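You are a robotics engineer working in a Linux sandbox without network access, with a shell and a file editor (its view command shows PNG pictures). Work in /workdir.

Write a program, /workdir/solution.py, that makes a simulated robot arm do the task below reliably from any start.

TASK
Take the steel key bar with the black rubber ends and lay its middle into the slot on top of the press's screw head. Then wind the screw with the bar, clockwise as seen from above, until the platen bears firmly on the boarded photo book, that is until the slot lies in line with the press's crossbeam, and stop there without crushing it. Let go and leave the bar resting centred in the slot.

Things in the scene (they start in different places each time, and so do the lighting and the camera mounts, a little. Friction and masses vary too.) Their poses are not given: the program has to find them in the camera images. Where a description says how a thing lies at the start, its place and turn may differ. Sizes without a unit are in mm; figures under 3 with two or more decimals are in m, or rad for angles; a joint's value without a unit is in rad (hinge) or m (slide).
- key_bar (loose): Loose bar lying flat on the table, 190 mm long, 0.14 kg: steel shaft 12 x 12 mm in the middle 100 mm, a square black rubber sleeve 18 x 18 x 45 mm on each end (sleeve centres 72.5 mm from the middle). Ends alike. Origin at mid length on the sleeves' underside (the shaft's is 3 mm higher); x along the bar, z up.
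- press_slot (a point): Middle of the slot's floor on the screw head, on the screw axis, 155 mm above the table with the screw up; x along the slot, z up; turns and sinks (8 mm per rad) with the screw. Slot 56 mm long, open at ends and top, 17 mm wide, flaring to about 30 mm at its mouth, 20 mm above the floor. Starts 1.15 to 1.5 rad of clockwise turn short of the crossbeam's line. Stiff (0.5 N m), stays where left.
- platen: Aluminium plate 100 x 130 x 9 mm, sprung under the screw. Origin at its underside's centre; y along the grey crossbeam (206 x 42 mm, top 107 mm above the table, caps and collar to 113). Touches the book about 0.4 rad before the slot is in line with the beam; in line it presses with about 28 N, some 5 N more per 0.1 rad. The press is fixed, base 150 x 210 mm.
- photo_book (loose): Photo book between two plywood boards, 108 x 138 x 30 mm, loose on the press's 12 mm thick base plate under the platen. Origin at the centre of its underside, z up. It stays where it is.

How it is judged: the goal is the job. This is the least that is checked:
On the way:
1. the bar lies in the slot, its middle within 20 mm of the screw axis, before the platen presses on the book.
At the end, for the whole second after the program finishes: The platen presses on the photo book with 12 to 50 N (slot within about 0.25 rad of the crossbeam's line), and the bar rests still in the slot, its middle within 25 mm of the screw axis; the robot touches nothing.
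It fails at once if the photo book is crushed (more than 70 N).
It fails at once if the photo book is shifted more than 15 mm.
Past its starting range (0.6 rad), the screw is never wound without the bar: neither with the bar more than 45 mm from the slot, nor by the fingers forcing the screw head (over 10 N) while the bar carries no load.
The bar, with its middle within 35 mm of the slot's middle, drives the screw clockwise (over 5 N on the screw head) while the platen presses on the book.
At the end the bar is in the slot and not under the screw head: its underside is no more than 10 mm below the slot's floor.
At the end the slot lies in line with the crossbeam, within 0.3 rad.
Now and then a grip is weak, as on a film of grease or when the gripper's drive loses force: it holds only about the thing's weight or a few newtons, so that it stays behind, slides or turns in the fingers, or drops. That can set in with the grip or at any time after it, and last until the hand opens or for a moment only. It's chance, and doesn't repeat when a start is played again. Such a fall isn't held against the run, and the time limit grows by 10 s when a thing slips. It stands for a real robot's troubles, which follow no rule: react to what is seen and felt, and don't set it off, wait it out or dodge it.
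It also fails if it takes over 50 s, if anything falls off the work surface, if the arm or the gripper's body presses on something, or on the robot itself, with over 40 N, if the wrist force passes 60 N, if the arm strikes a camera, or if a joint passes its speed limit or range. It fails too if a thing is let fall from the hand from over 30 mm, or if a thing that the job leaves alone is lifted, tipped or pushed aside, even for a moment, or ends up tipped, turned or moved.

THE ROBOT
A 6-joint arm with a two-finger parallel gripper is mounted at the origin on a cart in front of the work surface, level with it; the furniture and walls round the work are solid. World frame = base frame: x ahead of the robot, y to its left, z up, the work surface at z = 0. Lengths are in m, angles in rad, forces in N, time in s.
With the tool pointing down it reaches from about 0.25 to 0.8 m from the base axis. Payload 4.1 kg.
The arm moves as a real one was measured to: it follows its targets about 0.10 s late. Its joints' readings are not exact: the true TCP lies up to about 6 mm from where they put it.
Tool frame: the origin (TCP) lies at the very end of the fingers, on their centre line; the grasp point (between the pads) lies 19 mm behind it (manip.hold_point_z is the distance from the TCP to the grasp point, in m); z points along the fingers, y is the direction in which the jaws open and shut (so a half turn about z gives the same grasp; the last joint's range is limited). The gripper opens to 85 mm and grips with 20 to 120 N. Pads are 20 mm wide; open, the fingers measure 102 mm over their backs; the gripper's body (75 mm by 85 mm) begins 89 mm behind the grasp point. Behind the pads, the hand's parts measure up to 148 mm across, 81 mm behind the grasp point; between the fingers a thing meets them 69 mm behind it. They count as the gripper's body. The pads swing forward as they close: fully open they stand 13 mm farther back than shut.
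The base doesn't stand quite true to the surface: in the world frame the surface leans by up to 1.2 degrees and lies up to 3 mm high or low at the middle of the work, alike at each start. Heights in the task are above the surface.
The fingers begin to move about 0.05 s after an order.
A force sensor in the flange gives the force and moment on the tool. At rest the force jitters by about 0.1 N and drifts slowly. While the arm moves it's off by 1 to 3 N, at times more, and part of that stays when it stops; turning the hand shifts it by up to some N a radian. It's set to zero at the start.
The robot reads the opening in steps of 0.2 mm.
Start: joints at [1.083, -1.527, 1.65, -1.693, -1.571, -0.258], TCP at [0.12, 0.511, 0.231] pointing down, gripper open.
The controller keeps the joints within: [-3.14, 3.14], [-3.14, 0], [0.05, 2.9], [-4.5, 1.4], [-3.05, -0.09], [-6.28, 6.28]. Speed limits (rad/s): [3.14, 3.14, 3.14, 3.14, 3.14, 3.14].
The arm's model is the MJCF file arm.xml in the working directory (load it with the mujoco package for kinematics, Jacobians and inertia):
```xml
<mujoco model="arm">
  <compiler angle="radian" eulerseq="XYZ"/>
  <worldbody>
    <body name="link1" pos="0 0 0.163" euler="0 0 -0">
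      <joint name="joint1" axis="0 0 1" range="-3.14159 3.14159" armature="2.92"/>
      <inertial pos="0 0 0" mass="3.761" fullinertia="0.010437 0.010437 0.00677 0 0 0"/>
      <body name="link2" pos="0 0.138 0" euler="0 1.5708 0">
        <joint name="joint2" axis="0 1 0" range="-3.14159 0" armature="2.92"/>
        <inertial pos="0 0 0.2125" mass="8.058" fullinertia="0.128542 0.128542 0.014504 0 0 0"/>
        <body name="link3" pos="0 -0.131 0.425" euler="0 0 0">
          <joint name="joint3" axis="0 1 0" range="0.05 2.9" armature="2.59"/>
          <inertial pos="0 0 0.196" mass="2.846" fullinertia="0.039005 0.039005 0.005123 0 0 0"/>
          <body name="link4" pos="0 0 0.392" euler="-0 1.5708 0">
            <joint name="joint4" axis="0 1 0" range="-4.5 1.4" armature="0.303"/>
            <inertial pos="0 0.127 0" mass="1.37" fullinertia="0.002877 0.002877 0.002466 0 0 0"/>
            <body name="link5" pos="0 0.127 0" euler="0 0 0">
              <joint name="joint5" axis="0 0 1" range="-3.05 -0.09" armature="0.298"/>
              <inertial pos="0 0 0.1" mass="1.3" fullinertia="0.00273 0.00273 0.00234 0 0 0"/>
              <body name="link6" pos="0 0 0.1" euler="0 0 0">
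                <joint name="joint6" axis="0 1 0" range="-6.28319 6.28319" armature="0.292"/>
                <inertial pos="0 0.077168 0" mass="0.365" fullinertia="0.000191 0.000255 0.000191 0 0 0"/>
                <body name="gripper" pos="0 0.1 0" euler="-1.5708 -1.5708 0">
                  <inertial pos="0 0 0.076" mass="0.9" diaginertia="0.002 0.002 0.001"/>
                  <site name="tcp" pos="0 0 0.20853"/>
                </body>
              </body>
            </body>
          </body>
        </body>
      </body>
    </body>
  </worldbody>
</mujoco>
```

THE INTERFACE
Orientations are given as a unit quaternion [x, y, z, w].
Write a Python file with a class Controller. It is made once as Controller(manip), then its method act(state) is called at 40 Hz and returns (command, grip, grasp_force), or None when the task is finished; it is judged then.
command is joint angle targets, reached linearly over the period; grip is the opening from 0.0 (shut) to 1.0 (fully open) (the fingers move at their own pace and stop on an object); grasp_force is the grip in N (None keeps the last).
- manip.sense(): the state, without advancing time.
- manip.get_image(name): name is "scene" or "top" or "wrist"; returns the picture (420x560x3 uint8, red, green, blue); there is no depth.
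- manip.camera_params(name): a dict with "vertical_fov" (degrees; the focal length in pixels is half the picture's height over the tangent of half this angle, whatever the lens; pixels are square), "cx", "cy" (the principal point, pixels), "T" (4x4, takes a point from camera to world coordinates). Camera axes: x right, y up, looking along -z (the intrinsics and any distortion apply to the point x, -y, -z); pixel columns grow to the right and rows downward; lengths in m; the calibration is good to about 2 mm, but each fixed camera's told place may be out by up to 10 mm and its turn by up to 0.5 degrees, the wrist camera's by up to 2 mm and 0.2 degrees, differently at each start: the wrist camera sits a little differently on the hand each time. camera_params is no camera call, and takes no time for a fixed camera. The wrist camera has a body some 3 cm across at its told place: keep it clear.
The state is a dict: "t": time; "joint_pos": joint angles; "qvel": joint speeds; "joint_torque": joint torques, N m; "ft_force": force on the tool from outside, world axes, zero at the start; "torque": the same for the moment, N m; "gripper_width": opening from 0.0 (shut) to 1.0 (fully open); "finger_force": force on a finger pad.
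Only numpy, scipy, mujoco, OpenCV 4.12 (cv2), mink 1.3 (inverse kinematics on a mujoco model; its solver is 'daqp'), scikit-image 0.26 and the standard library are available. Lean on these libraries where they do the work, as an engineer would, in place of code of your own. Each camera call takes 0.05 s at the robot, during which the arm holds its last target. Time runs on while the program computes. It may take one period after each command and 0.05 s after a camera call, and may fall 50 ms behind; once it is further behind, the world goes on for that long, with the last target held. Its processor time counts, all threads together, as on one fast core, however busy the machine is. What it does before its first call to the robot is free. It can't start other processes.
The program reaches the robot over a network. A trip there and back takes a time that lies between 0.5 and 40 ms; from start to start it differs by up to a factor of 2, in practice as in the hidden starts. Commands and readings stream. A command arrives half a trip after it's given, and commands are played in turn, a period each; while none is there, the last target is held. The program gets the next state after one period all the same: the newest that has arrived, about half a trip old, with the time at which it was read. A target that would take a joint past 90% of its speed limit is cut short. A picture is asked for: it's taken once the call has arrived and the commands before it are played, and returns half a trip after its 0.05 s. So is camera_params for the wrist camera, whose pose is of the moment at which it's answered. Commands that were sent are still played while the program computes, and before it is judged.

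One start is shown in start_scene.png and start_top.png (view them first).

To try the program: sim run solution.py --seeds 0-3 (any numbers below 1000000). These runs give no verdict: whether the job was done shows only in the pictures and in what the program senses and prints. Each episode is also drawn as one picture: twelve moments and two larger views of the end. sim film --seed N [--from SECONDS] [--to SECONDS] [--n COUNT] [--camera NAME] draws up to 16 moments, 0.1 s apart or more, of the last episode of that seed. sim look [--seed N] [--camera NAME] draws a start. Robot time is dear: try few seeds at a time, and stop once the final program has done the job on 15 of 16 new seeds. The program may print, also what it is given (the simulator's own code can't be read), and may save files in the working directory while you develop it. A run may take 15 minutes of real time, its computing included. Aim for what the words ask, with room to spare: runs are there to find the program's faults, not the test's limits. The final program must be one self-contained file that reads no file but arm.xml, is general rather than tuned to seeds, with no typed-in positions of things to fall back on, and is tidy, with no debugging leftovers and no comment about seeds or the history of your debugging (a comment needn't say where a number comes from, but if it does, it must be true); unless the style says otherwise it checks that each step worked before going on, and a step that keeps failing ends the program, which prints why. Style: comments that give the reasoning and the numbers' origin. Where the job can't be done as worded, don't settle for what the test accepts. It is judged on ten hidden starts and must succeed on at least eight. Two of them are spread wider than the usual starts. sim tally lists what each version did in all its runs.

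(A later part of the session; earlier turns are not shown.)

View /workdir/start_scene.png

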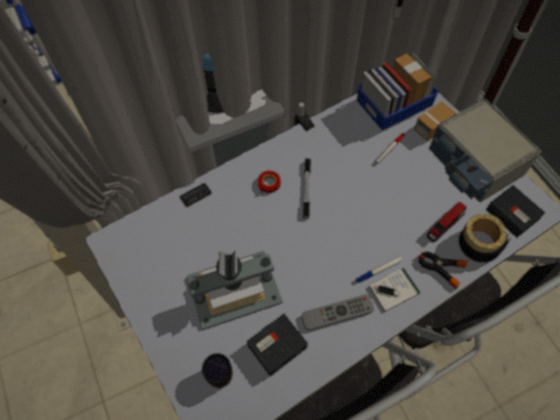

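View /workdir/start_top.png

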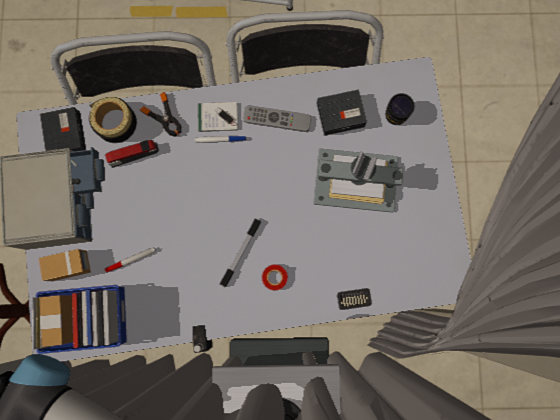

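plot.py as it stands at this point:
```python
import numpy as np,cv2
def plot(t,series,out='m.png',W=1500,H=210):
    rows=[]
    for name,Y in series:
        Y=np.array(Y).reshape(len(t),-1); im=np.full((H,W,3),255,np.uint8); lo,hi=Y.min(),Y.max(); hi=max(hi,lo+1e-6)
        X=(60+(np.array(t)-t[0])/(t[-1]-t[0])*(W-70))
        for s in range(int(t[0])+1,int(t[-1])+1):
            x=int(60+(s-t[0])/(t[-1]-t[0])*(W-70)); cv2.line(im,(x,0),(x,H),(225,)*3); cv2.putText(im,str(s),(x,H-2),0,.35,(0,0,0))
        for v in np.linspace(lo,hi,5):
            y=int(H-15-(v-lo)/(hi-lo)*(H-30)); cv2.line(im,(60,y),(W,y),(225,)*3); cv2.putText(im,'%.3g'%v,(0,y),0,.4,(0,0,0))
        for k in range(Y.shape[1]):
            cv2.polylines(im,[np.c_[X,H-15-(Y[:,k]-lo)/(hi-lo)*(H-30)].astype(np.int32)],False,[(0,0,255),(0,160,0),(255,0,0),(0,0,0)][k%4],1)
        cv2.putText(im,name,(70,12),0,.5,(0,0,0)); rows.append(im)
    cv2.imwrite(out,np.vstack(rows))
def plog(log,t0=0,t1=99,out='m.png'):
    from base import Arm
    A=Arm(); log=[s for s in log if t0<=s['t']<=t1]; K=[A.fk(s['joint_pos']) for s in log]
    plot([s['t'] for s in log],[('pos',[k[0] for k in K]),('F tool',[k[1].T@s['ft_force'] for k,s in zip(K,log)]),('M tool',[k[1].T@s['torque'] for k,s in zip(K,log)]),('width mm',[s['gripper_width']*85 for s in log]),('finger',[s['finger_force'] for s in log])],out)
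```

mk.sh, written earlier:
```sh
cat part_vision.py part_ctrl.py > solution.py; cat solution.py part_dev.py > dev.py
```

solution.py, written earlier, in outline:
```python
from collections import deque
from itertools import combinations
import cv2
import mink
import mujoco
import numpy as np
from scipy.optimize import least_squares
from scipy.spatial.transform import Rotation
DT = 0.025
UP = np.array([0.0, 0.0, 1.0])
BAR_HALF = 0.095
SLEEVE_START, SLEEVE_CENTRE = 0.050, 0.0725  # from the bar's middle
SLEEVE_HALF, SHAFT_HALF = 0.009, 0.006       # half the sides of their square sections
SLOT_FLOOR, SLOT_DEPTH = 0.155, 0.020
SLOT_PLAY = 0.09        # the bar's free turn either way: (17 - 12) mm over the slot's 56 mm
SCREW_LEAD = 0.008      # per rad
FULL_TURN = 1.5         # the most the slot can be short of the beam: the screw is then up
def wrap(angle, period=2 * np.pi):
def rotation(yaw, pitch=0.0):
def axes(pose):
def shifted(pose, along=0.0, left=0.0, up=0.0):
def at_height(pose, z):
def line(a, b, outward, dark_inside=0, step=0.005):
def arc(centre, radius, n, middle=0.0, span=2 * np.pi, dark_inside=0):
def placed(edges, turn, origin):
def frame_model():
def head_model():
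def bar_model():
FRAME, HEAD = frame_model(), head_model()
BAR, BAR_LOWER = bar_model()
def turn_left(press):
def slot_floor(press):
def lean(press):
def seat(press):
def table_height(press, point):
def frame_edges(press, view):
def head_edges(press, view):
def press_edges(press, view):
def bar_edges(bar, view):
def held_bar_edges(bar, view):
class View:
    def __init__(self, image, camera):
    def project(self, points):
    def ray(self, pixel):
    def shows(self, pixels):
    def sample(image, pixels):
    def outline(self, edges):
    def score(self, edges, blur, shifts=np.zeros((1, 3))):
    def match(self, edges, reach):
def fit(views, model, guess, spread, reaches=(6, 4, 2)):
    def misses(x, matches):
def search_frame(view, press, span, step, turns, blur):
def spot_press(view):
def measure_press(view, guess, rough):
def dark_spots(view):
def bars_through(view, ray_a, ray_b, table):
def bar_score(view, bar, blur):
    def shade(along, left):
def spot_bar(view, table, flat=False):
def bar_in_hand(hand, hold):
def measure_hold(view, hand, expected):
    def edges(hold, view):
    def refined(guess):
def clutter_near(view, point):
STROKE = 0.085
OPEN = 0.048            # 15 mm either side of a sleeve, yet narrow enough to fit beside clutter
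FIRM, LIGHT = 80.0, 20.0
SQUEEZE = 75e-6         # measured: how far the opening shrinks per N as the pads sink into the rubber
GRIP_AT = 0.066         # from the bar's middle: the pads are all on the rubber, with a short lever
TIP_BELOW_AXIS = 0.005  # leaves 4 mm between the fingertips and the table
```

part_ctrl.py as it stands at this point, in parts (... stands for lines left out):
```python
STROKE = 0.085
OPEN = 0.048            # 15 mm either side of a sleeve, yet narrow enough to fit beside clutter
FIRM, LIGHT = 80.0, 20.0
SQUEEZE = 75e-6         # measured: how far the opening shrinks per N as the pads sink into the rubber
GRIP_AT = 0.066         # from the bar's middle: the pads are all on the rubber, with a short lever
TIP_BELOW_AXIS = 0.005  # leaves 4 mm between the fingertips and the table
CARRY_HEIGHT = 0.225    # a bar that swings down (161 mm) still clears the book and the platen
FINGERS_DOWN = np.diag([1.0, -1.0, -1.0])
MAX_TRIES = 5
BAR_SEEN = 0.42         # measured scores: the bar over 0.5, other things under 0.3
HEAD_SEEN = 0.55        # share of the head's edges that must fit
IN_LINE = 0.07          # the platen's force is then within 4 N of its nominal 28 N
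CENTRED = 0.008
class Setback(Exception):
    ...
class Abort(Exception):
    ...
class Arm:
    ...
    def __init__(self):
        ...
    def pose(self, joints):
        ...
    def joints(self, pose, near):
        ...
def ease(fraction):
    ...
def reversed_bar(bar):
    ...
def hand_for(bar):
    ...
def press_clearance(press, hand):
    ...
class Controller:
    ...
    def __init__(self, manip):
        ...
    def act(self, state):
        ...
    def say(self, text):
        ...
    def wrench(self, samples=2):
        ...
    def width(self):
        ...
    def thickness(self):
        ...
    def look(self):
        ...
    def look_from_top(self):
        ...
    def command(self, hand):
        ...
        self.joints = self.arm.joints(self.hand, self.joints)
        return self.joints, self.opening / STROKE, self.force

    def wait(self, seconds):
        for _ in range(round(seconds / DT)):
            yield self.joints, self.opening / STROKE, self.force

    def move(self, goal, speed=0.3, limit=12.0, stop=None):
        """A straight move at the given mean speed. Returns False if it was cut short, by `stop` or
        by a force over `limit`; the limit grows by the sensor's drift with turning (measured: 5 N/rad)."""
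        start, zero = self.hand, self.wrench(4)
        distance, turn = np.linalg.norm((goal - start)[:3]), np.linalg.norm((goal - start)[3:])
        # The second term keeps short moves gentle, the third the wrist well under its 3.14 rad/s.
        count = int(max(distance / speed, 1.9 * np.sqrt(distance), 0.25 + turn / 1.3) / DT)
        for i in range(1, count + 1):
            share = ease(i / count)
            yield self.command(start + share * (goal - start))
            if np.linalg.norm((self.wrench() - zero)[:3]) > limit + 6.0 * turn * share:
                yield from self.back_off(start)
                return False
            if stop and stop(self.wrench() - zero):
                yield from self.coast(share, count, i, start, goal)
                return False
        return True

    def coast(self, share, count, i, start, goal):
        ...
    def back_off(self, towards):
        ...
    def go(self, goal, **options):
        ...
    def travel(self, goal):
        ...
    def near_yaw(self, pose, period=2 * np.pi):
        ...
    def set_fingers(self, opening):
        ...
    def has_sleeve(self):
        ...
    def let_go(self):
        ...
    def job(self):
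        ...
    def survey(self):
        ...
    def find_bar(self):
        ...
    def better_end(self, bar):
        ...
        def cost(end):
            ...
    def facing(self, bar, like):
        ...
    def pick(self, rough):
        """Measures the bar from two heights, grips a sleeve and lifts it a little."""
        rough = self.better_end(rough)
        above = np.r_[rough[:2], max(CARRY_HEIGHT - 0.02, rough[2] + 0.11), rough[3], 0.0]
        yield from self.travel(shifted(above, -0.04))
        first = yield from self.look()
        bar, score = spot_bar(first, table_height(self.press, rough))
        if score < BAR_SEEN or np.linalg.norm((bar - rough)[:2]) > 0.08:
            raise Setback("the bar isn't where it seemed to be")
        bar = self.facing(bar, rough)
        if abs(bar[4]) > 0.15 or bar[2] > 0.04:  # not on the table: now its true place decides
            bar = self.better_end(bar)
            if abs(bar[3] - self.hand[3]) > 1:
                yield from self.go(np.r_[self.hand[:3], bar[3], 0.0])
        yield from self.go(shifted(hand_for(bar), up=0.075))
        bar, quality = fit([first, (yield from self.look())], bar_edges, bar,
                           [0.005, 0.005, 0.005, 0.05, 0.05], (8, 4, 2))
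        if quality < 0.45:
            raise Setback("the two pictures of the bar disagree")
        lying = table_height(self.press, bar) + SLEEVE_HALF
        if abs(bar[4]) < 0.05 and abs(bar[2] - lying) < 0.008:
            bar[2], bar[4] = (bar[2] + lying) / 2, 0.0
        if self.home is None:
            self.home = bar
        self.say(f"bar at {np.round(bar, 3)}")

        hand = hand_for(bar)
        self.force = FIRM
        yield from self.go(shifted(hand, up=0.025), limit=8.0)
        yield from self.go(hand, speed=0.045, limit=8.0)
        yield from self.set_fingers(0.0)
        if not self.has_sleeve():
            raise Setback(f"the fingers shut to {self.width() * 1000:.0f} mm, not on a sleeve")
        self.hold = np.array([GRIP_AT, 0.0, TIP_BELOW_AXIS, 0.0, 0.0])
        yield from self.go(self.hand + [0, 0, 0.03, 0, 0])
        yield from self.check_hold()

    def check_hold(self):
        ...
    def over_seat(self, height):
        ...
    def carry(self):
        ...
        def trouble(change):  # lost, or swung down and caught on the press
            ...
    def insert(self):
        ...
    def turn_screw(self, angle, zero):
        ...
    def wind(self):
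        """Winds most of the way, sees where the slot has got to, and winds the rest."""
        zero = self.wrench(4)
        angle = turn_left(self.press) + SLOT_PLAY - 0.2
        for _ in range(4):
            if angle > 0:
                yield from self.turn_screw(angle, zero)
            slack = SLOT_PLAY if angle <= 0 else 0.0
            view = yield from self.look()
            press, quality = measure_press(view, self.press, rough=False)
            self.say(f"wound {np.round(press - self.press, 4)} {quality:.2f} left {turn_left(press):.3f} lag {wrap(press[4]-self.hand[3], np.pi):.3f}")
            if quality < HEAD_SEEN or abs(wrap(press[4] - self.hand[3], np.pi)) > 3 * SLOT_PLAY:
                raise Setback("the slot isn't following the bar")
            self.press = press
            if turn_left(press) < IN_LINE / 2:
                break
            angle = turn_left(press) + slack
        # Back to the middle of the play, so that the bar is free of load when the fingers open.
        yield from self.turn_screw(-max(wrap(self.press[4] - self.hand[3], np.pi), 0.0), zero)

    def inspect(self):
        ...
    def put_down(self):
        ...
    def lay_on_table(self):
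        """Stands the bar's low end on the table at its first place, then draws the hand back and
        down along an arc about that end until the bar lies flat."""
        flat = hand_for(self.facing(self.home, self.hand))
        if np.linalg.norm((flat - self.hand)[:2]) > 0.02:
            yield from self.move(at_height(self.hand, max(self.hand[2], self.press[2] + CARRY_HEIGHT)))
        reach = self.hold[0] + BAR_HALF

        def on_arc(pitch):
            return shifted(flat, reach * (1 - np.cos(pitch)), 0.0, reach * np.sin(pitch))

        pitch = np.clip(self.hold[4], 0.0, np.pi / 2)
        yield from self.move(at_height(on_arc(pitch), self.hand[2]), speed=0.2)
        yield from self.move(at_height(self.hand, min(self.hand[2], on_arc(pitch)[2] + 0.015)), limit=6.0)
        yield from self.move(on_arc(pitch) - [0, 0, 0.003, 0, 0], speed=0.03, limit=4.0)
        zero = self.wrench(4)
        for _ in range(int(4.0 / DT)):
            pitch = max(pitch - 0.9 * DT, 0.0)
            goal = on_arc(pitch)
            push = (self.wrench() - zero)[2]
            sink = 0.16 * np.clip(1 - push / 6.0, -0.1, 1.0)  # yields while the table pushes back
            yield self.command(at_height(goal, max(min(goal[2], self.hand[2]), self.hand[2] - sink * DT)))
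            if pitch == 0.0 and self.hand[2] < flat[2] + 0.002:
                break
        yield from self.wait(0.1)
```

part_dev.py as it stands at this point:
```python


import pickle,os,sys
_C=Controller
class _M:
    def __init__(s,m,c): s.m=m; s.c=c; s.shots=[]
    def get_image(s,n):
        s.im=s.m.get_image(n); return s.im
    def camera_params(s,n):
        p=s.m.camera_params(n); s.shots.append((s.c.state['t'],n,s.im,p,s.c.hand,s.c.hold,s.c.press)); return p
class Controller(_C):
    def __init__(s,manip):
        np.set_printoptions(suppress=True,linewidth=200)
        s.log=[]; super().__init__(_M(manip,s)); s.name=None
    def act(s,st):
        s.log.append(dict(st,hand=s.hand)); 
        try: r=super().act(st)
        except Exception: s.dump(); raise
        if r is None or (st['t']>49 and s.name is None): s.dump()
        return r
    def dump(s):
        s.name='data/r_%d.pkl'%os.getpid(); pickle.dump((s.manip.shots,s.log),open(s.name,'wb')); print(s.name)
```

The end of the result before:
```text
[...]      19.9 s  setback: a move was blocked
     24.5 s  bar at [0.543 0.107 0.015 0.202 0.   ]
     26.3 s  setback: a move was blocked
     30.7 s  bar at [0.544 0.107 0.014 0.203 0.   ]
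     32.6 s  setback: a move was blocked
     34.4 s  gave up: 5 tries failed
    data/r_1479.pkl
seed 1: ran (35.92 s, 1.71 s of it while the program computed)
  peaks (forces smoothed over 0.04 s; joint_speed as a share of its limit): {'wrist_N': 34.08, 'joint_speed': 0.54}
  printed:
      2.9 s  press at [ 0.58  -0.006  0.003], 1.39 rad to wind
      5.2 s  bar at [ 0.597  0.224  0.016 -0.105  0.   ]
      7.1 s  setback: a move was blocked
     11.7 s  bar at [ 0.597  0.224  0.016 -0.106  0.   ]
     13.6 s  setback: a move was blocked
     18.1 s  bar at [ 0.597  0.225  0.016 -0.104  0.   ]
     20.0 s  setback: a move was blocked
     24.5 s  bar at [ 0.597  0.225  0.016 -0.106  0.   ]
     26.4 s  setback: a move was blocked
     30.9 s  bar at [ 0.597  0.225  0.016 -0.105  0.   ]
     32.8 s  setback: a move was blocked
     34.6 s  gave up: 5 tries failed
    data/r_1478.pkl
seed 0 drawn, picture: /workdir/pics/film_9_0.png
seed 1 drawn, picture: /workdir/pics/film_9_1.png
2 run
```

```bash
cd /workdir; python - <<'E'
s=open('part_ctrl.py').read()
s=s.replace("def move(self, goal, speed=0.3, limit=12.0, stop=None):","def move(self, goal, speed=0.3, limit=12.0, stop=None, zero=None):")
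s=s.replace("start, zero = self.hand, self.wrench(4)","start, zero = self.hand, self.wrench(4) if zero is None else zero")
s=s.replace('''        yield from self.set_fingers(0.0)
''','''        zero = self.wrench(4)
        yield from self.set_fingers(0.0)
''')
s=s.replace('''        yield from self.go(self.hand + [0, 0, 0.03, 0, 0])
''','''        # The pads swing forward as they squeeze, which presses the bar down with up to 20 N.
        yield from self.go(self.hand + [0, 0, 0.03, 0, 0], limit=30.0, zero=zero)
''')
open('part_ctrl.py','w').write(s)
E
sed -i 's/^import pickle,os,sys/import pickle,os,sys\nMAX_TRIES=2/' part_dev.py
sh mk.sh; sim run dev.py --seeds 0
```

```text
seed 0: ran (19.67 s, 1.14 s of it while the program computed)
  peaks (forces smoothed over 0.04 s; joint_speed as a share of its limit): {'wrist_N': 17.4, 'joint_speed': 0.57}
  printed:
      3.2 s  press at [ 0.588 -0.14   0.002], 1.20 rad to wind
      5.5 s  bar at [0.544 0.108 0.015 0.203 0.   ]
      7.5 s  hold [ 0.0663 -0.0002  0.0055 -0.0009 -0.0212] 0.43
      8.6 s  hold [ 0.0663 -0.0003  0.0056 -0.0009 -0.0229] 0.72
      9.8 s  hold [ 0.0663 -0.0003  0.0055 -0.0004 -0.0235] 0.53
     10.5 s  hold [ 0.0663 -0.0006  0.0056 -0.0005 -0.0191] 0.73
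     10.5 s  press again [ 0.0002  0.0002 -0.0003  0.0006  0.0055 -0.0006  0.0004] 0.73
     12.3 s  floor True 0.0002
     15.3 s  wound [ 0.0016  0.0006  0.0015  0.0003 -0.9925 -0.0034 -0.0008] 0.98 left 0.211 lag 0.102
     16.4 s  wound [ 0.0003 -0.0001  0.0003  0.     -0.2115 -0.0013  0.0004] 0.98 left 0.000 lag 0.102
     18.2 s  slot +0.000 rad from the beam; bar +0.6 mm along, +0.6 mm across and -0.5 mm above its seat 0.93 0.96 0.93
     18.2 s  done
    data/r_1539.pkl
seed 0 drawn, picture: /workdir/pics/film_10_0.png
1 run
```

View /workdir/pics/film_10_0.png

```bash
cd /workdir; python -c "
from plot import *
import pickle
plog(pickle.load(open('data/r_1539.pkl','rb'))[1],6,19)"
cat > show.py <<'E'
import sys,pickle
from solution import *
sh=pickle.load(open(sys.argv[1],'rb'))[0]; t0,t1=map(float,sys.argv[2:4])
ims=[]
for t,n,im,p,hand,hold,press in sh:
    if not t0<=t<=t1: continue
    v=View(im,p); o=np.clip(im*1.5,0,255).astype(np.uint8)[...,::-1].copy()
    if hold is not None and n=='wrist':
        h,sc=measure_hold(v,hand,hold); print(t,h.round(4),sc)
        for x,y in v.project(held_bar_edges(bar_in_hand(hand,h),v)[:,:3]): cv2.circle(o,(round(x),round(y)),0,(0,0,255),-1)
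    cv2.putText(o,'%.1f'%t,(5,20),0,.7,(0,255,255),2); ims.append(o)
while len(ims)%3: ims.append(ims[0]*0)
cv2.imwrite('s.png',np.vstack([np.hstack(ims[i:i+3]) for i in range(0,len(ims),3)]))
E
python show.py data/r_1539.pkl 5 20
```

View /workdir/m.png

View /workdir/s.png

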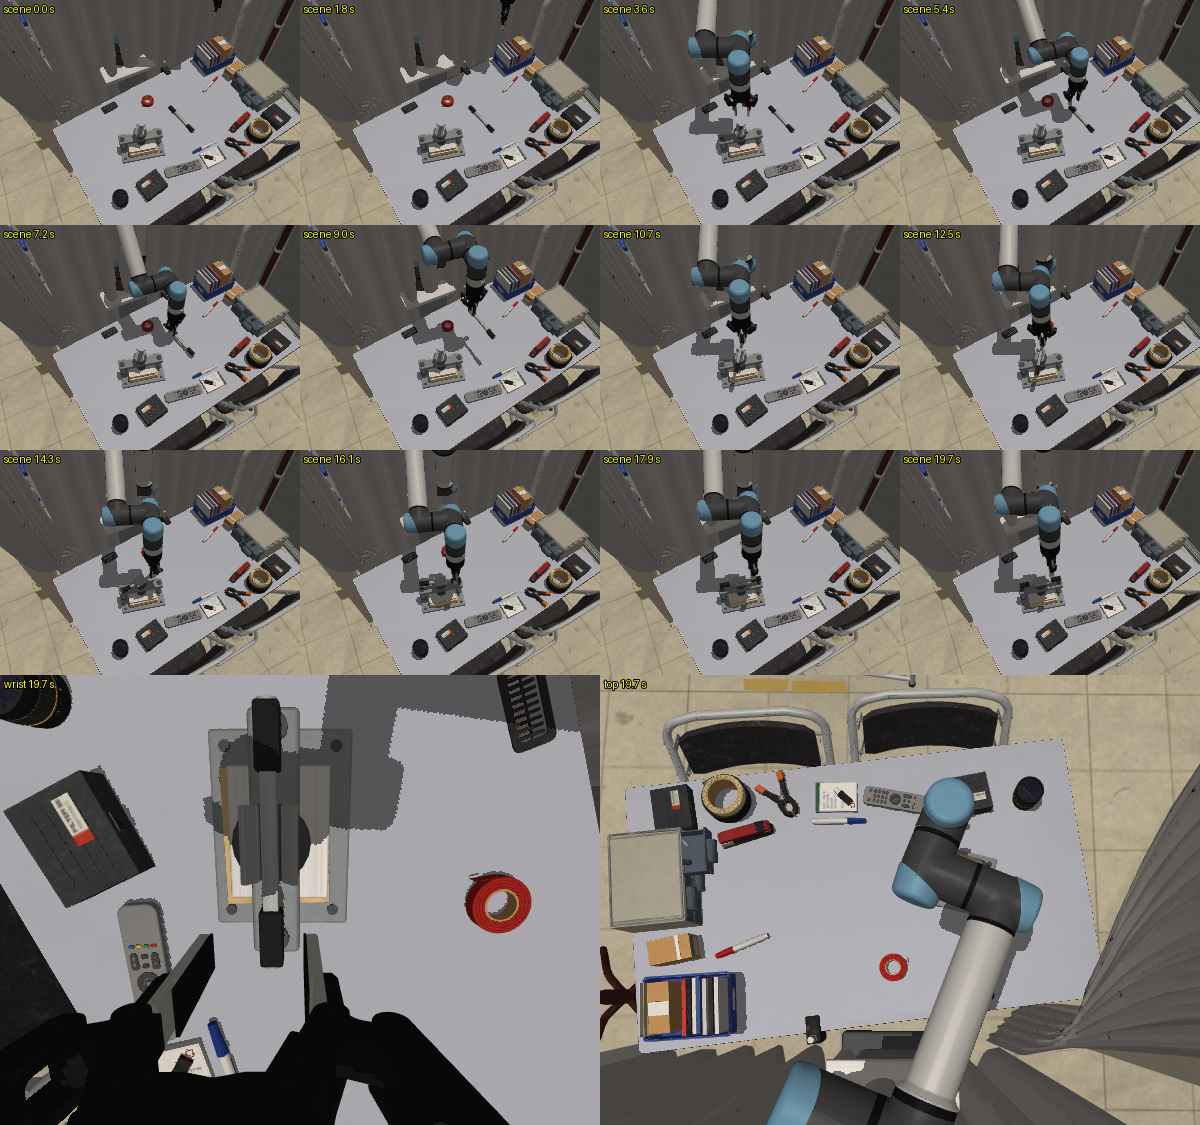

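```text
7.4583 [ 0.0663 -0.0002  0.0055 -0.0009 -0.0212] 0.4300609646900427
8.5833 [ 0.0663 -0.0003  0.0056 -0.0009 -0.0229] 0.7224461834886676
9.7833 [ 0.0663 -0.0003  0.0055 -0.0004 -0.0235] 0.5258343511236009
10.475 [ 0.0663 -0.0006  0.0056 -0.0005 -0.0191] 0.7256138010207037
15.2833 [ 0.0661 -0.0011  0.0056  0.0058 -0.0363] 0.5650244898037309
16.3667 [ 0.0662 -0.0007  0.006  -0.001  -0.0288] 0.6058647658449866
```

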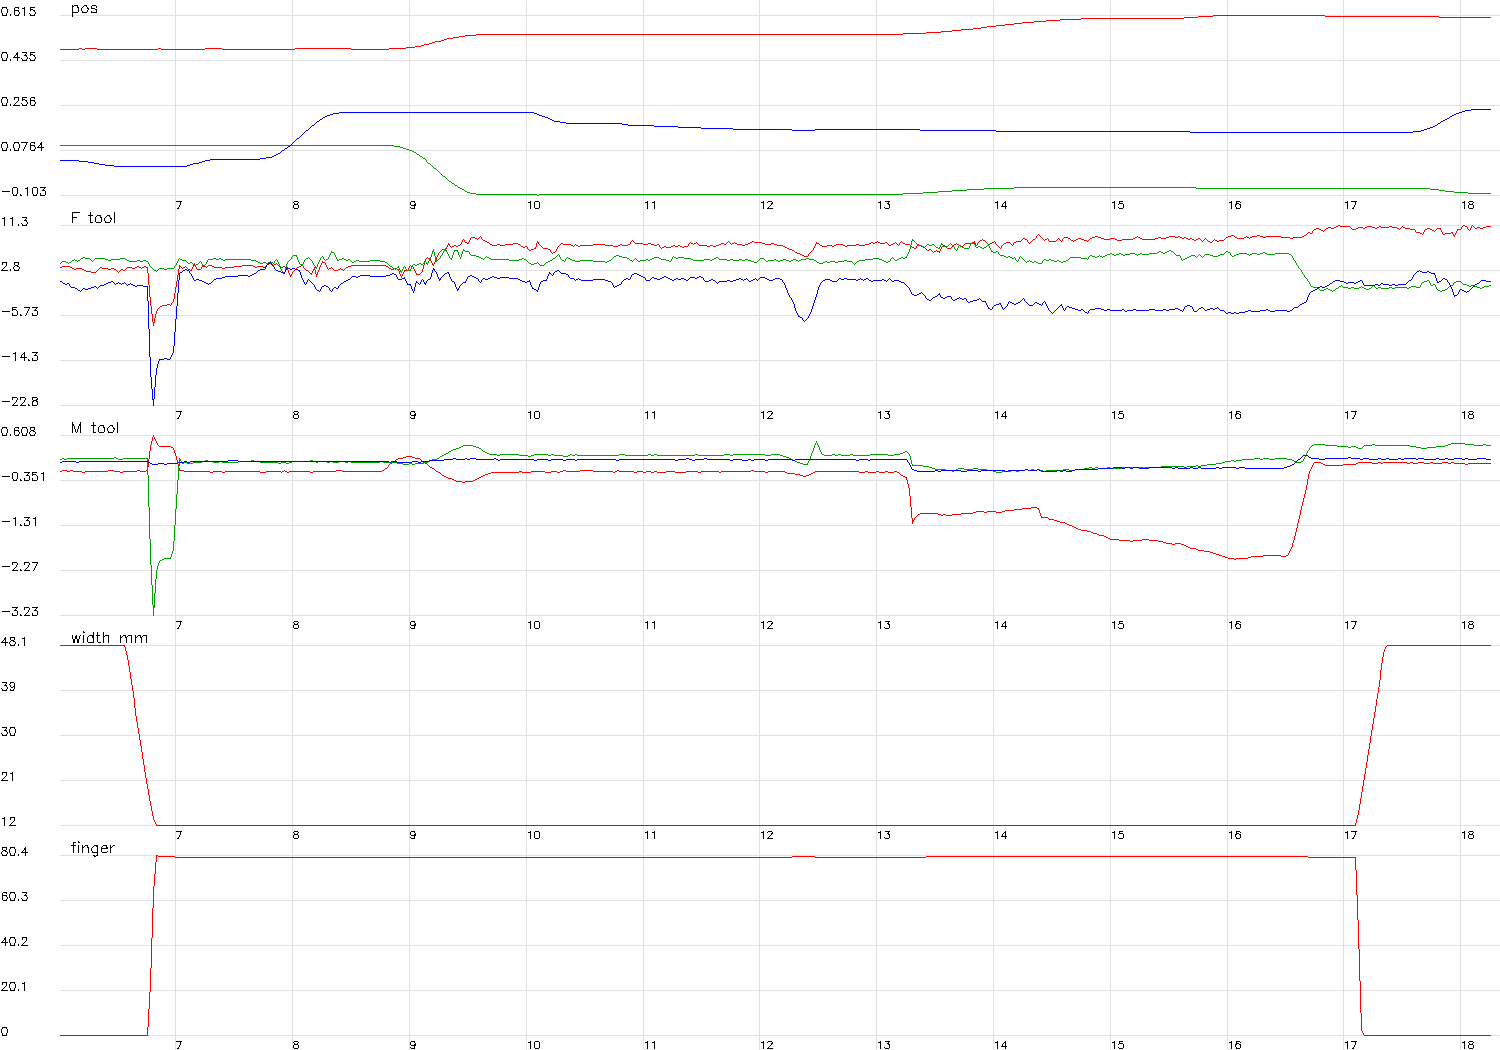

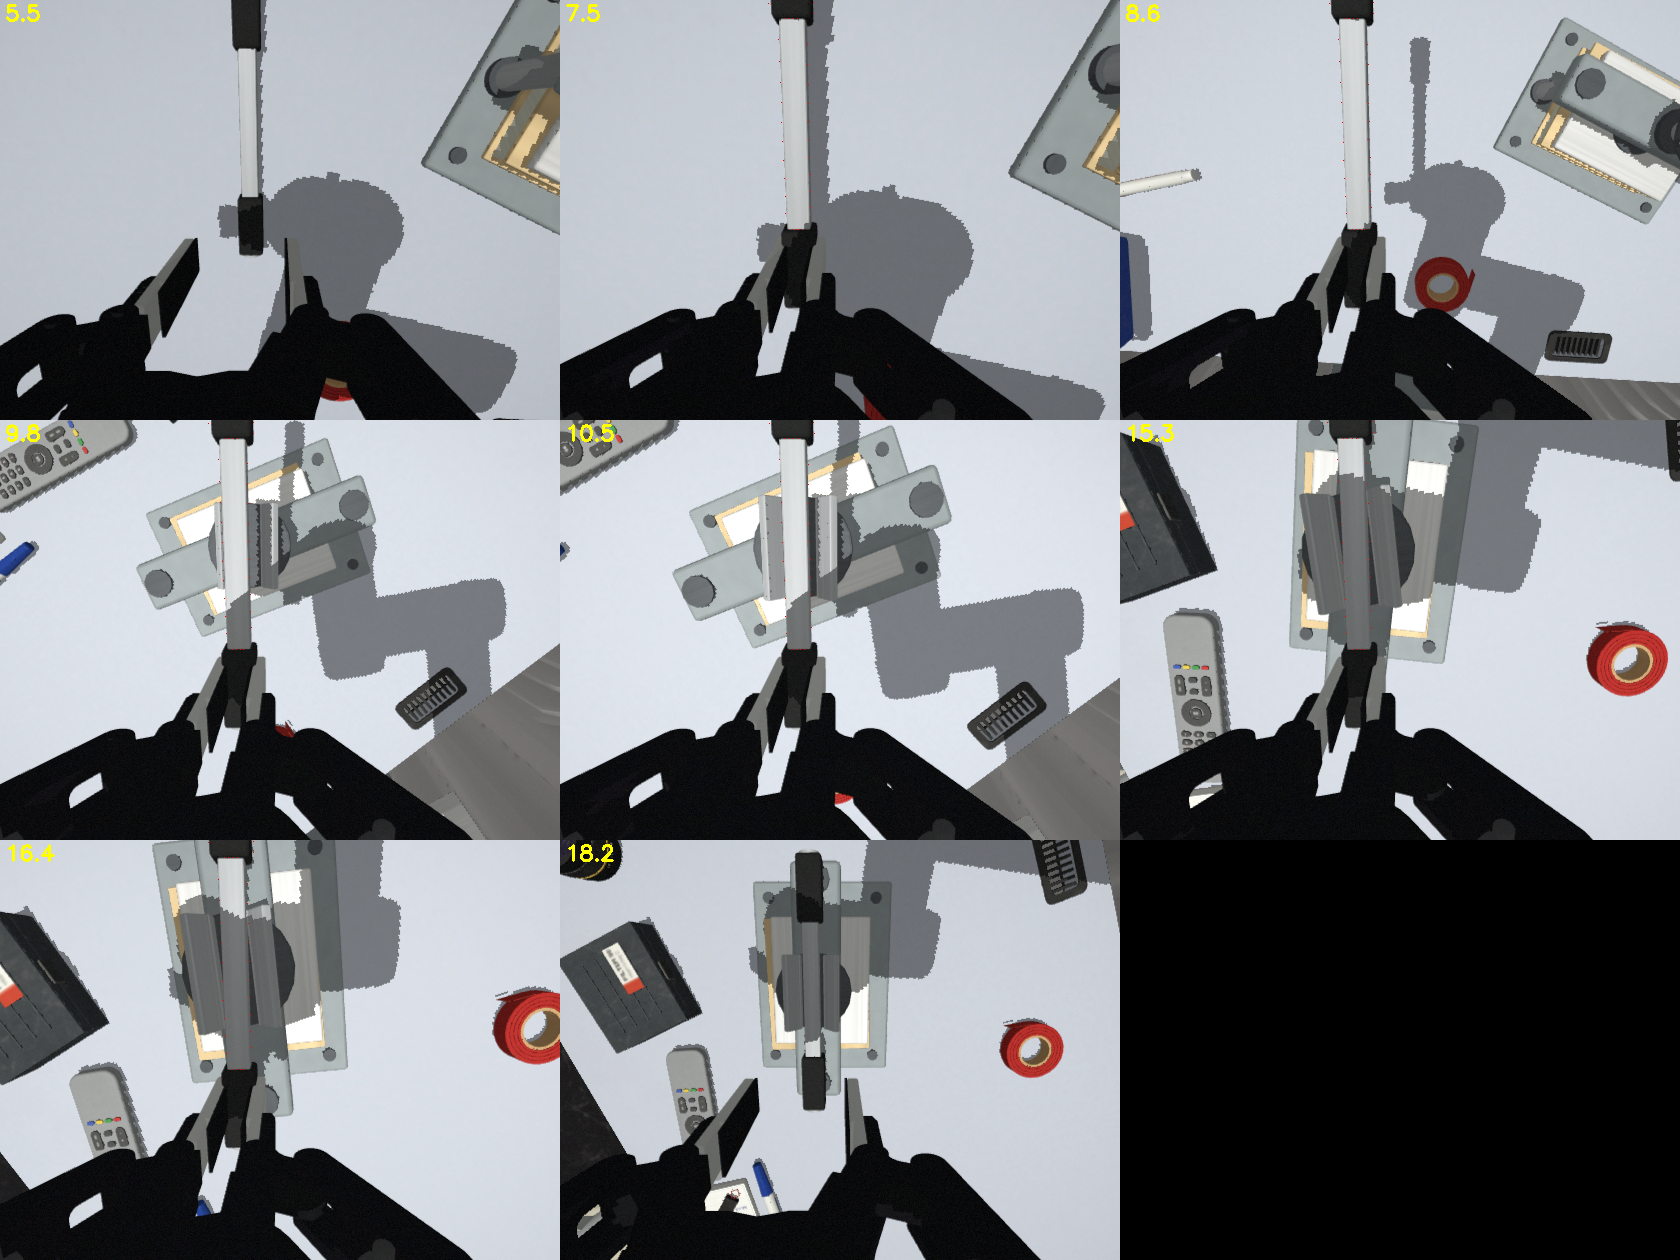

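```bash
cd /workdir; sed -i 's/^MAX_TRIES=2/MAX_TRIES=3/' part_dev.py; sh mk.sh; sim run dev.py --seeds 1-8
```

```text
seed 1: ran (19.84 s, 1.18 s of it while the program computed)
  peaks (forces smoothed over 0.04 s; joint_speed as a share of its limit): {'wrist_N': 12.34, 'joint_speed': 0.54}
  printed:
      2.9 s  press at [ 0.58  -0.006  0.003], 1.39 rad to wind
      5.2 s  bar at [ 0.597  0.224  0.016 -0.105  0.   ]
      7.2 s  hold [ 0.066   0.0014  0.0057 -0.0019 -0.0081] 0.79
      8.4 s  hold [ 0.0661  0.0015  0.006  -0.0029 -0.0008] 0.73
      9.6 s  hold [ 0.0661  0.0012  0.006  -0.0014 -0.001 ] 0.74
     10.3 s  hold [0.0659 0.0011 0.0059 0.0005 0.0061] 0.72
     10.3 s  press again [ 0.      0.0001 -0.0002  0.0004  0.0025 -0.0003 -0.0007] 0.77
     12.1 s  floor True 0.0005
     15.4 s  wound [ 0.0026  0.0004  0.0008 -0.001  -1.1514  0.0003 -0.0032] 0.58 left 0.238 lag 0.127
     16.5 s  wound [ 0.0004 -0.0003  0.0007 -0.0004 -0.2644  0.0003  0.0021] 0.94 left -0.026 lag 0.100
     18.4 s  slot -0.024 rad from the beam; bar +0.2 mm along, +0.2 mm across and -0.1 mm above its seat 0.95 0.85 0.79
     18.4 s  done
    data/r_1618.pkl
seed 2: ran (20.15 s, 1.18 s of it while the program computed)
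  peaks (forces smoothed over 0.04 s; joint_speed as a share of its limit): {'wrist_N': 21.01, 'joint_speed': 0.54}
  printed:
      3.3 s  press at [ 0.611 -0.108  0.003], 1.35 rad to wind
      5.6 s  bar at [ 0.46   0.162  0.015 -0.232  0.   ]
      7.6 s  hold [ 0.0656 -0.0002  0.0056 -0.0004 -0.0148] 0.73
      8.7 s  hold [ 0.0656 -0.0002  0.0058 -0.0005 -0.0116] 0.73
     10.1 s  hold [ 0.0656 -0.0004  0.0058  0.001  -0.0093] 0.72
     10.8 s  hold [ 0.0656 -0.0006  0.0058  0.0018 -0.0074] 0.82
     10.8 s  press again [ 0.0001  0.0006 -0.0011  0.0002  0.0032  0.0025 -0.0012] 0.75
     12.5 s  floor True 0.0003
     15.8 s  wound [ 0.0015  0.0017  0.0016  0.0005 -1.141  -0.0008  0.0012] 0.95 left 0.212 lag 0.103
     16.9 s  wound [ 0.0004  0.0001  0.0001 -0.0002 -0.2144  0.0006  0.0001] 0.93 left -0.002 lag 0.101
     18.7 s  slot -0.002 rad from the beam; bar +1.0 mm along, +0.8 mm across and -1.4 mm above its seat 0.96 0.81 0.92
     18.7 s  done
    data/r_1619.pkl
seed 3: ran (20.43 s, 1.15 s of it while the program computed)
  peaks (forces smoothed over 0.04 s; joint_speed as a share of its limit): {'wrist_N': 14.13, 'joint_speed': 0.68}
  printed:
      3.3 s  press at [ 0.504 -0.178  0.002], 1.35 rad to wind
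      5.7 s  bar at [0.583 0.156 0.015 0.006 0.   ]
      7.7 s  hold [ 0.0662  0.0001  0.0055 -0.0007 -0.0293] 0.71
      8.8 s  hold [ 0.0661  0.      0.0055 -0.0003 -0.0314] 0.76
     10.2 s  hold [ 0.0661  0.0001  0.0055  0.0001 -0.0278] 0.67
     10.9 s  hold [ 0.0661  0.0001  0.0056  0.0003 -0.0254] 0.61
     10.9 s  press again [ 0.0002 -0.     -0.0002  0.0005 -0.0034 -0.0002  0.0002] 0.78
     12.8 s  floor True -0.0002
     16.1 s  wound [ 0.0008  0.0002  0.0013  0.0011 -1.1395 -0.0016 -0.0019] 0.92 left 0.209 lag 0.100
     17.1 s  wound [ 0.0002 -0.0002  0.0001 -0.0011 -0.21   -0.0002 -0.0003] 0.91 left -0.000 lag 0.098
     19.0 s  slot +0.005 rad from the beam; bar -0.1 mm along, +0.7 mm across and +0.5 mm above its seat 0.97 0.91 0.88
     19.0 s  done
    data/r_1622.pkl
seed 4: ran (21.18 s, 1.16 s of it while the program computed)
  peaks (forces smoothed over 0.04 s; joint_speed as a share of its limit): {'wrist_N': 31.75, 'joint_speed': 0.54}
  printed:
      3.1 s  press at [ 0.62  -0.087  0.001], 1.35 rad to wind
      6.1 s  bar at [0.639 0.184 0.013 1.316 0.   ]
      8.1 s  hold [ 0.0669 -0.0001  0.0054 -0.0022 -0.0175] 0.75
      9.2 s  hold [ 0.0669 -0.0001  0.0055 -0.0024 -0.0166] 0.77
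     11.1 s  hold [ 0.0669 -0.0003  0.0055 -0.0024 -0.0152] 0.62
     11.8 s  hold [ 0.0668 -0.0005  0.0055 -0.0017 -0.0158] 0.64
     11.8 s  press again [ 0.0002  0.0001 -0.0002 -0.0001 -0.0021 -0.0002  0.    ] 0.73
     13.6 s  floor True 0.0001
     16.9 s  wound [ 0.0005  0.      0.0015  0.0003 -1.146  -0.0023 -0.0014] 0.89 left 0.205 lag 0.095
     17.9 s  wound [ 0.0001 -0.0001 -0.0001  0.0003 -0.2046  0.0002 -0.0001] 0.90 left -0.000 lag 0.095
     19.8 s  slot -0.004 rad from the beam; bar -0.4 mm along, +0.4 mm across and -0.4 mm above its seat 0.97 0.87 0.86
     19.8 s  done
    data/r_1620.pkl
seed 5: ran (19.27 s, 1.21 s of it while the program computed)
  peaks (forces smoothed over 0.04 s; joint_speed as a share of its limit): {'wrist_N': 18.4, 'joint_speed': 0.57}
  printed:
      2.9 s  press at [ 0.532 -0.015  0.003], 1.35 rad to wind
      5.1 s  bar at [ 0.517  0.162  0.014 -0.236  0.   ]
      7.0 s  hold [ 0.0656 -0.0004  0.0052  0.0002 -0.0229] 0.71
      8.2 s  hold [ 0.0657 -0.0005  0.0056 -0.0003 -0.0115] 0.77
      9.3 s  hold [ 0.0657 -0.0007  0.0059 -0.0004 -0.0055] 0.80
     10.0 s  hold [ 0.0657 -0.0007  0.0062 -0.0002 -0.0017] 0.77
     10.0 s  press again [ 0.0001  0.0002 -0.0002  0.      0.0072  0.0001  0.0002] 0.78
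     11.7 s  floor True 0.0009
     14.9 s  wound [-0.0012  0.0002  0.0011  0.0002 -1.1476 -0.0012 -0.0006] 0.90 left 0.205 lag 0.095
     16.0 s  wound [-0.0002 -0.      0.0001 -0.0001 -0.2013 -0.0002  0.0001] 0.91 left 0.004 lag 0.099
     17.9 s  slot -0.003 rad from the beam; bar -0.0 mm along, +0.7 mm across and -0.5 mm above its seat 0.96 0.84 0.90
     17.9 s  done
    data/r_1650.pkl
seed 6: ran (20.29 s, 1.16 s of it while the program computed)
  peaks (forces smoothed over 0.04 s; joint_speed as a share of its limit): {'wrist_N': 20.3, 'joint_speed': 0.69}
  printed:
      3.2 s  press at [ 0.524 -0.138  0.003], 1.50 rad to wind
      5.5 s  bar at [ 0.468  0.087  0.015 -0.749  0.   ]
      7.4 s  hold [ 0.0654 -0.0005  0.0059 -0.0004 -0.0247] 0.80
      8.6 s  hold [ 0.0654 -0.0004  0.0061 -0.0003 -0.0206] 0.79
      9.9 s  hold [ 0.0653 -0.0003  0.006   0.0001 -0.0201] 0.68
     10.6 s  hold [ 0.0653 -0.0006  0.0061  0.0012 -0.0191] 0.68
     10.6 s  press again [ 0.0001 -0.0001 -0.0002 -0.0003  0.0047 -0.0001 -0.0002] 0.74
     12.4 s  floor True -0.0001
     15.9 s  wound [ 0.0006  0.0011  0.0014  0.0002 -1.2919 -0.0017 -0.0024] 0.93 left 0.208 lag 0.098
     17.0 s  wound [ 0.0002 -0.0001  0.0003 -0.0001 -0.2067 -0.0004  0.0001] 0.88 left 0.001 lag 0.100
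     18.9 s  slot +0.002 rad from the beam; bar +0.2 mm along, +1.0 mm across and -1.2 mm above its seat 0.95 0.81 0.92
     18.9 s  done
    data/r_1653.pkl
seed 7: ran (20.15 s, 1.17 s of it while the program computed)
  peaks (forces smoothed over 0.04 s; joint_speed as a share of its limit): {'wrist_N': 12.73, 'joint_speed': 0.59}
  printed:
      3.1 s  press at [ 0.547 -0.113  0.002], 1.41 rad to wind
      5.5 s  bar at [ 0.589  0.185  0.015 -0.181  0.   ]
      7.5 s  hold [ 0.0659  0.0005  0.0058 -0.0004 -0.02  ] 0.78
      8.6 s  hold [ 0.0659  0.0005  0.0059  0.0001 -0.0155] 0.80
     10.0 s  hold [ 0.0659  0.0006  0.0061 -0.0002 -0.015 ] 0.57
     10.7 s  hold [ 0.0659  0.0002  0.0063 -0.0003 -0.0108] 0.68
     10.7 s  press again [ 0.0001  0.0001 -0.0003  0.0003  0.0028 -0.     -0.    ] 0.78
     12.4 s  floor True 0.0005
     15.8 s  wound [ 0.0015  0.0003  0.0014  0.0004 -1.2028 -0.0002 -0.0013] 0.91 left 0.212 lag 0.103
     16.9 s  wound [ 0.0003 -0.0001 -0.0002 -0.0005 -0.2143  0.0007 -0.0007] 0.93 left -0.001 lag 0.101
     18.7 s  slot -0.001 rad from the beam; bar -0.0 mm along, +0.5 mm across and -0.3 mm above its seat 0.98 0.85 0.87
     18.7 s  done
    data/r_1656.pkl
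seed 8: ran (19.65 s, 1.14 s of it while the program computed)
  peaks (forces smoothed over 0.04 s; joint_speed as a share of its limit): {'wrist_N': 20.11, 'joint_speed': 0.56}
  printed:
      2.9 s  press at [ 0.559 -0.006  0.004], 1.44 rad to wind
      5.1 s  bar at [0.461 0.207 0.015 0.535 0.   ]
      7.1 s  hold [ 0.0662  0.0005  0.0057 -0.0001 -0.0254] 0.66
      8.2 s  hold [ 0.0662  0.0007  0.006  -0.0011 -0.0237] 0.69
      9.4 s  hold [ 0.0663  0.0005  0.006  -0.0012 -0.0164] 0.58
     10.1 s  hold [ 0.0662  0.0005  0.0061 -0.001  -0.0145] 0.70
     10.1 s  press again [ 0.      0.0002 -0.0005  0.0004  0.0004  0.0001 -0.0004] 0.69
     11.9 s  floor True 0.0001
     15.3 s  wound [ 0.0012  0.0008  0.0013  0.0003 -1.2312  0.0006  0.0003] 0.92 left 0.205 lag 0.095
     16.4 s  wound [ 0.0002 -0.0001  0.0004 -0.0001 -0.203  -0.0002  0.0002] 0.83 left 0.002 lag 0.097
     18.2 s  slot -0.001 rad from the beam; bar +0.3 mm along, +0.9 mm across and -0.5 mm above its seat 0.99 0.88 0.91
     18.2 s  done
    data/r_1659.pkl
seed 1 drawn, picture: /workdir/pics/film_18_1.png
seed 2 drawn, picture: /workdir/pics/film_18_2.png
seed 3 drawn, picture: /workdir/pics/film_18_3.png
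seed 4 drawn, picture: /workdir/pics/film_18_4.png
seed 5 drawn, picture: /workdir/pics/film_18_5.png
seed 6 drawn, picture: /workdir/pics/film_18_6.png
seed 7 drawn, picture: /workdir/pics/film_18_7.png
seed 8 drawn, picture: /workdir/pics/film_18_8.png
8 run
```

```bash
cd /workdir; python -c "
from plot import *
import pickle,glob
for f in sorted(glob.glob('data/r_16*')):
    L=pickle.load(open(f,'rb'))[1]; ff=np.array([s['finger_force'] for s in L]); i=np.where(ff>70)[0]; F=np.array([s['ft_force'] for s in L]); k=np.linalg.norm(F,axis=1).argmax()
    print(f,ff[i[0]:i[-1]].min().round(1),L[k]['t'],F[k].round(1))
plog(pickle.load(open('data/r_1620.pkl','rb'))[1],5,20)"
```

View /workdir/m.png

```text
data/r_1618.pkl 79.0 6.575 [-12.7  -1.   15.8]
data/r_1619.pkl 79.0 6.95 [-14.3  -2.3  28.4]
data/r_1620.pkl 79.0 7.375 [-35.1   0.9  32.7]
data/r_1622.pkl 79.0 7.05 [-9.3 -2.2 18.8]
data/r_1650.pkl 79.0 6.3917 [-7.9 -1.6 24.6]
data/r_1653.pkl 79.0 6.7917 [-10.8  -4.9  27.3]
data/r_1656.pkl 79.0 6.85 [-9.  -3.9 17.8]
data/r_1659.pkl 79.0 6.4583 [-13.4   0.5  26.7]
```

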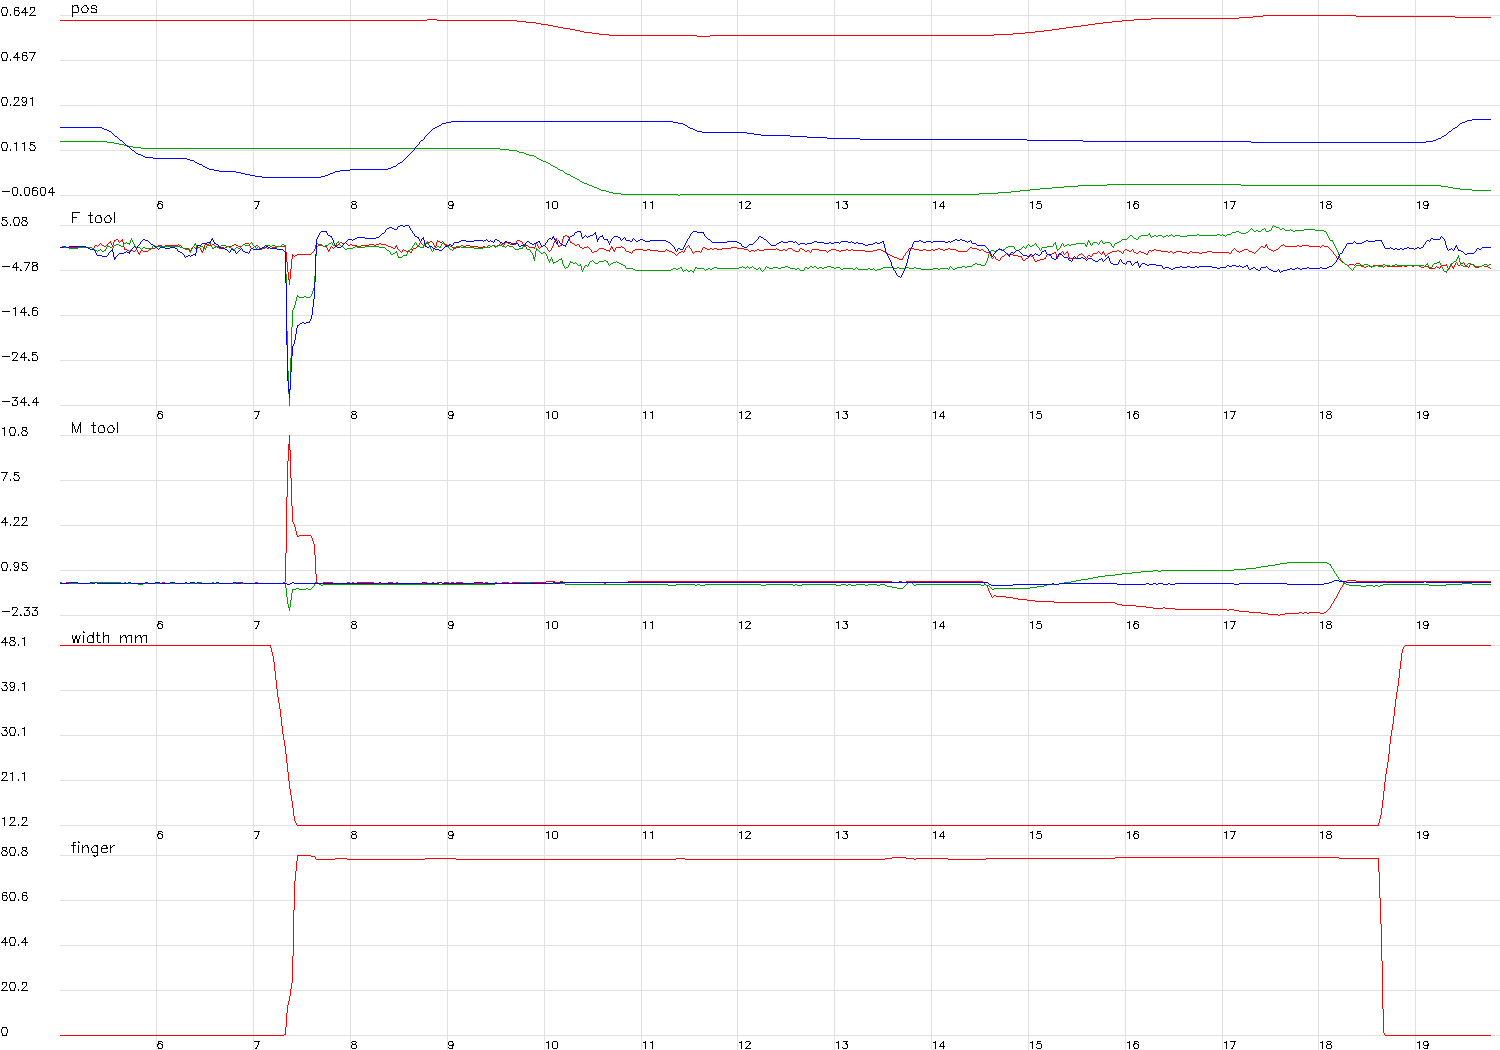

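```bash
cd /workdir; cat > t5.py <<'E'
from solution import *
import pickle,glob
np.set_printoptions(precision=4,suppress=True,linewidth=160)
A=Arm()
for f in sorted(glob.glob('data/r_16*')):
    sh,L=pickle.load(open(f,'rb'))
    v1,v2=View(*sh[2][2:4]),View(*sh[3][2:4]); hand=sh[3][4]
    b=spot_bar(v1,0.005)[0]
    if np.cos(b[3]-hand[3])<0: b=reversed_bar(b)
    out=[]
    for V in([v1],[v2],[v1,v2]):
        x,q=fit(V,bar_edges,b,[0.005, 0.005, 0.005, 0.05, 0.05], (8, 4, 2))
        out.append(np.r_[(hand_for(x)-hand)[:3]@axes(hand)*1000,wrap(x[3]-hand[3])*100,x[4]*100].round(1))
    s=next(s for s in L if s['finger_force']>0)
    print(f,*out,round(s['gripper_width']*85,1),round(s['finger_force']),((A.pose(s['joint_pos'])-s['hand'])*1000).round(1))
E
python t5.py; python show.py data/r_1620.pkl 4 9
```

View /workdir/s.png

```text
data/r_1618.pkl [  0.    0.1 -75.    0.1  -0.4] [  0.1   0.5 -75.6  -0.1  -2.3] [  0.1   0.4 -75.3  -0.1  -2.1] 17.3 7 [ 0.  -0.1  0.  -0.  -0.1]
data/r_1619.pkl [  0.   -0.  -74.7   0.    1.3] [  0.4   0.7 -73.5  -0.4  -1.8] [  0.3   0.4 -73.8  -0.2  -0.9] 19.7 1 [ 0. -0. -0. -0.  0.]
data/r_1620.pkl [  0.   -0.  -75.   -0.   -0.4] [  1.   -0.3 -75.   -0.2  -3.1] [  0.4  -0.2 -76.2  -0.   -1.5] 27.3 0 [-0.  0. -0. -0. -0.]
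data/r_1622.pkl [ -0.   -0.  -74.9   0.    0.7] [  0.5   0.3 -74.8  -0.2  -3.4] [  0.2   0.2 -75.1  -0.2  -1.6] 16.2 23 [ 0.   0.1  0.   0.  -0. ]
data/r_1650.pkl [  0.    0.1 -74.8  -0.    0.5] [  0.4   0.7 -74.1  -0.3  -0.6] [  0.1   0.6 -74.6  -0.3  -1.1] 23.4 0 [-0.  -0.  -0.   0.   0.1]
data/r_1653.pkl [  0.   -0.1 -74.7   0.1   1.6] [  0.1   0.2 -74.3  -0.2  -1.8] [  0.1   0.1 -74.4  -0.    0.7] 19.7 0 [-0.  0. -0.  0.  0.]
data/r_1656.pkl [  0.1  -0.  -74.6   0.    1.3] [  0.4   0.7 -74.4  -0.1  -3. ] [  0.4   0.5 -74.3  -0.2  -1.8] 16.2 23 [ 0.  0.  0.  0. -0.]
data/r_1659.pkl [  0.   -0.1 -74.5   0.1   2.2] [  0.5   0.3 -74.1  -0.3  -1.1] [  0.2   0.2 -74.7  -0.1   0.1] 16.2 23 [-0.  0.  0.  0. -0.]
8.075 [ 0.0669 -0.0001  0.0054 -0.0022 -0.0175] 0.7491800759929268
```

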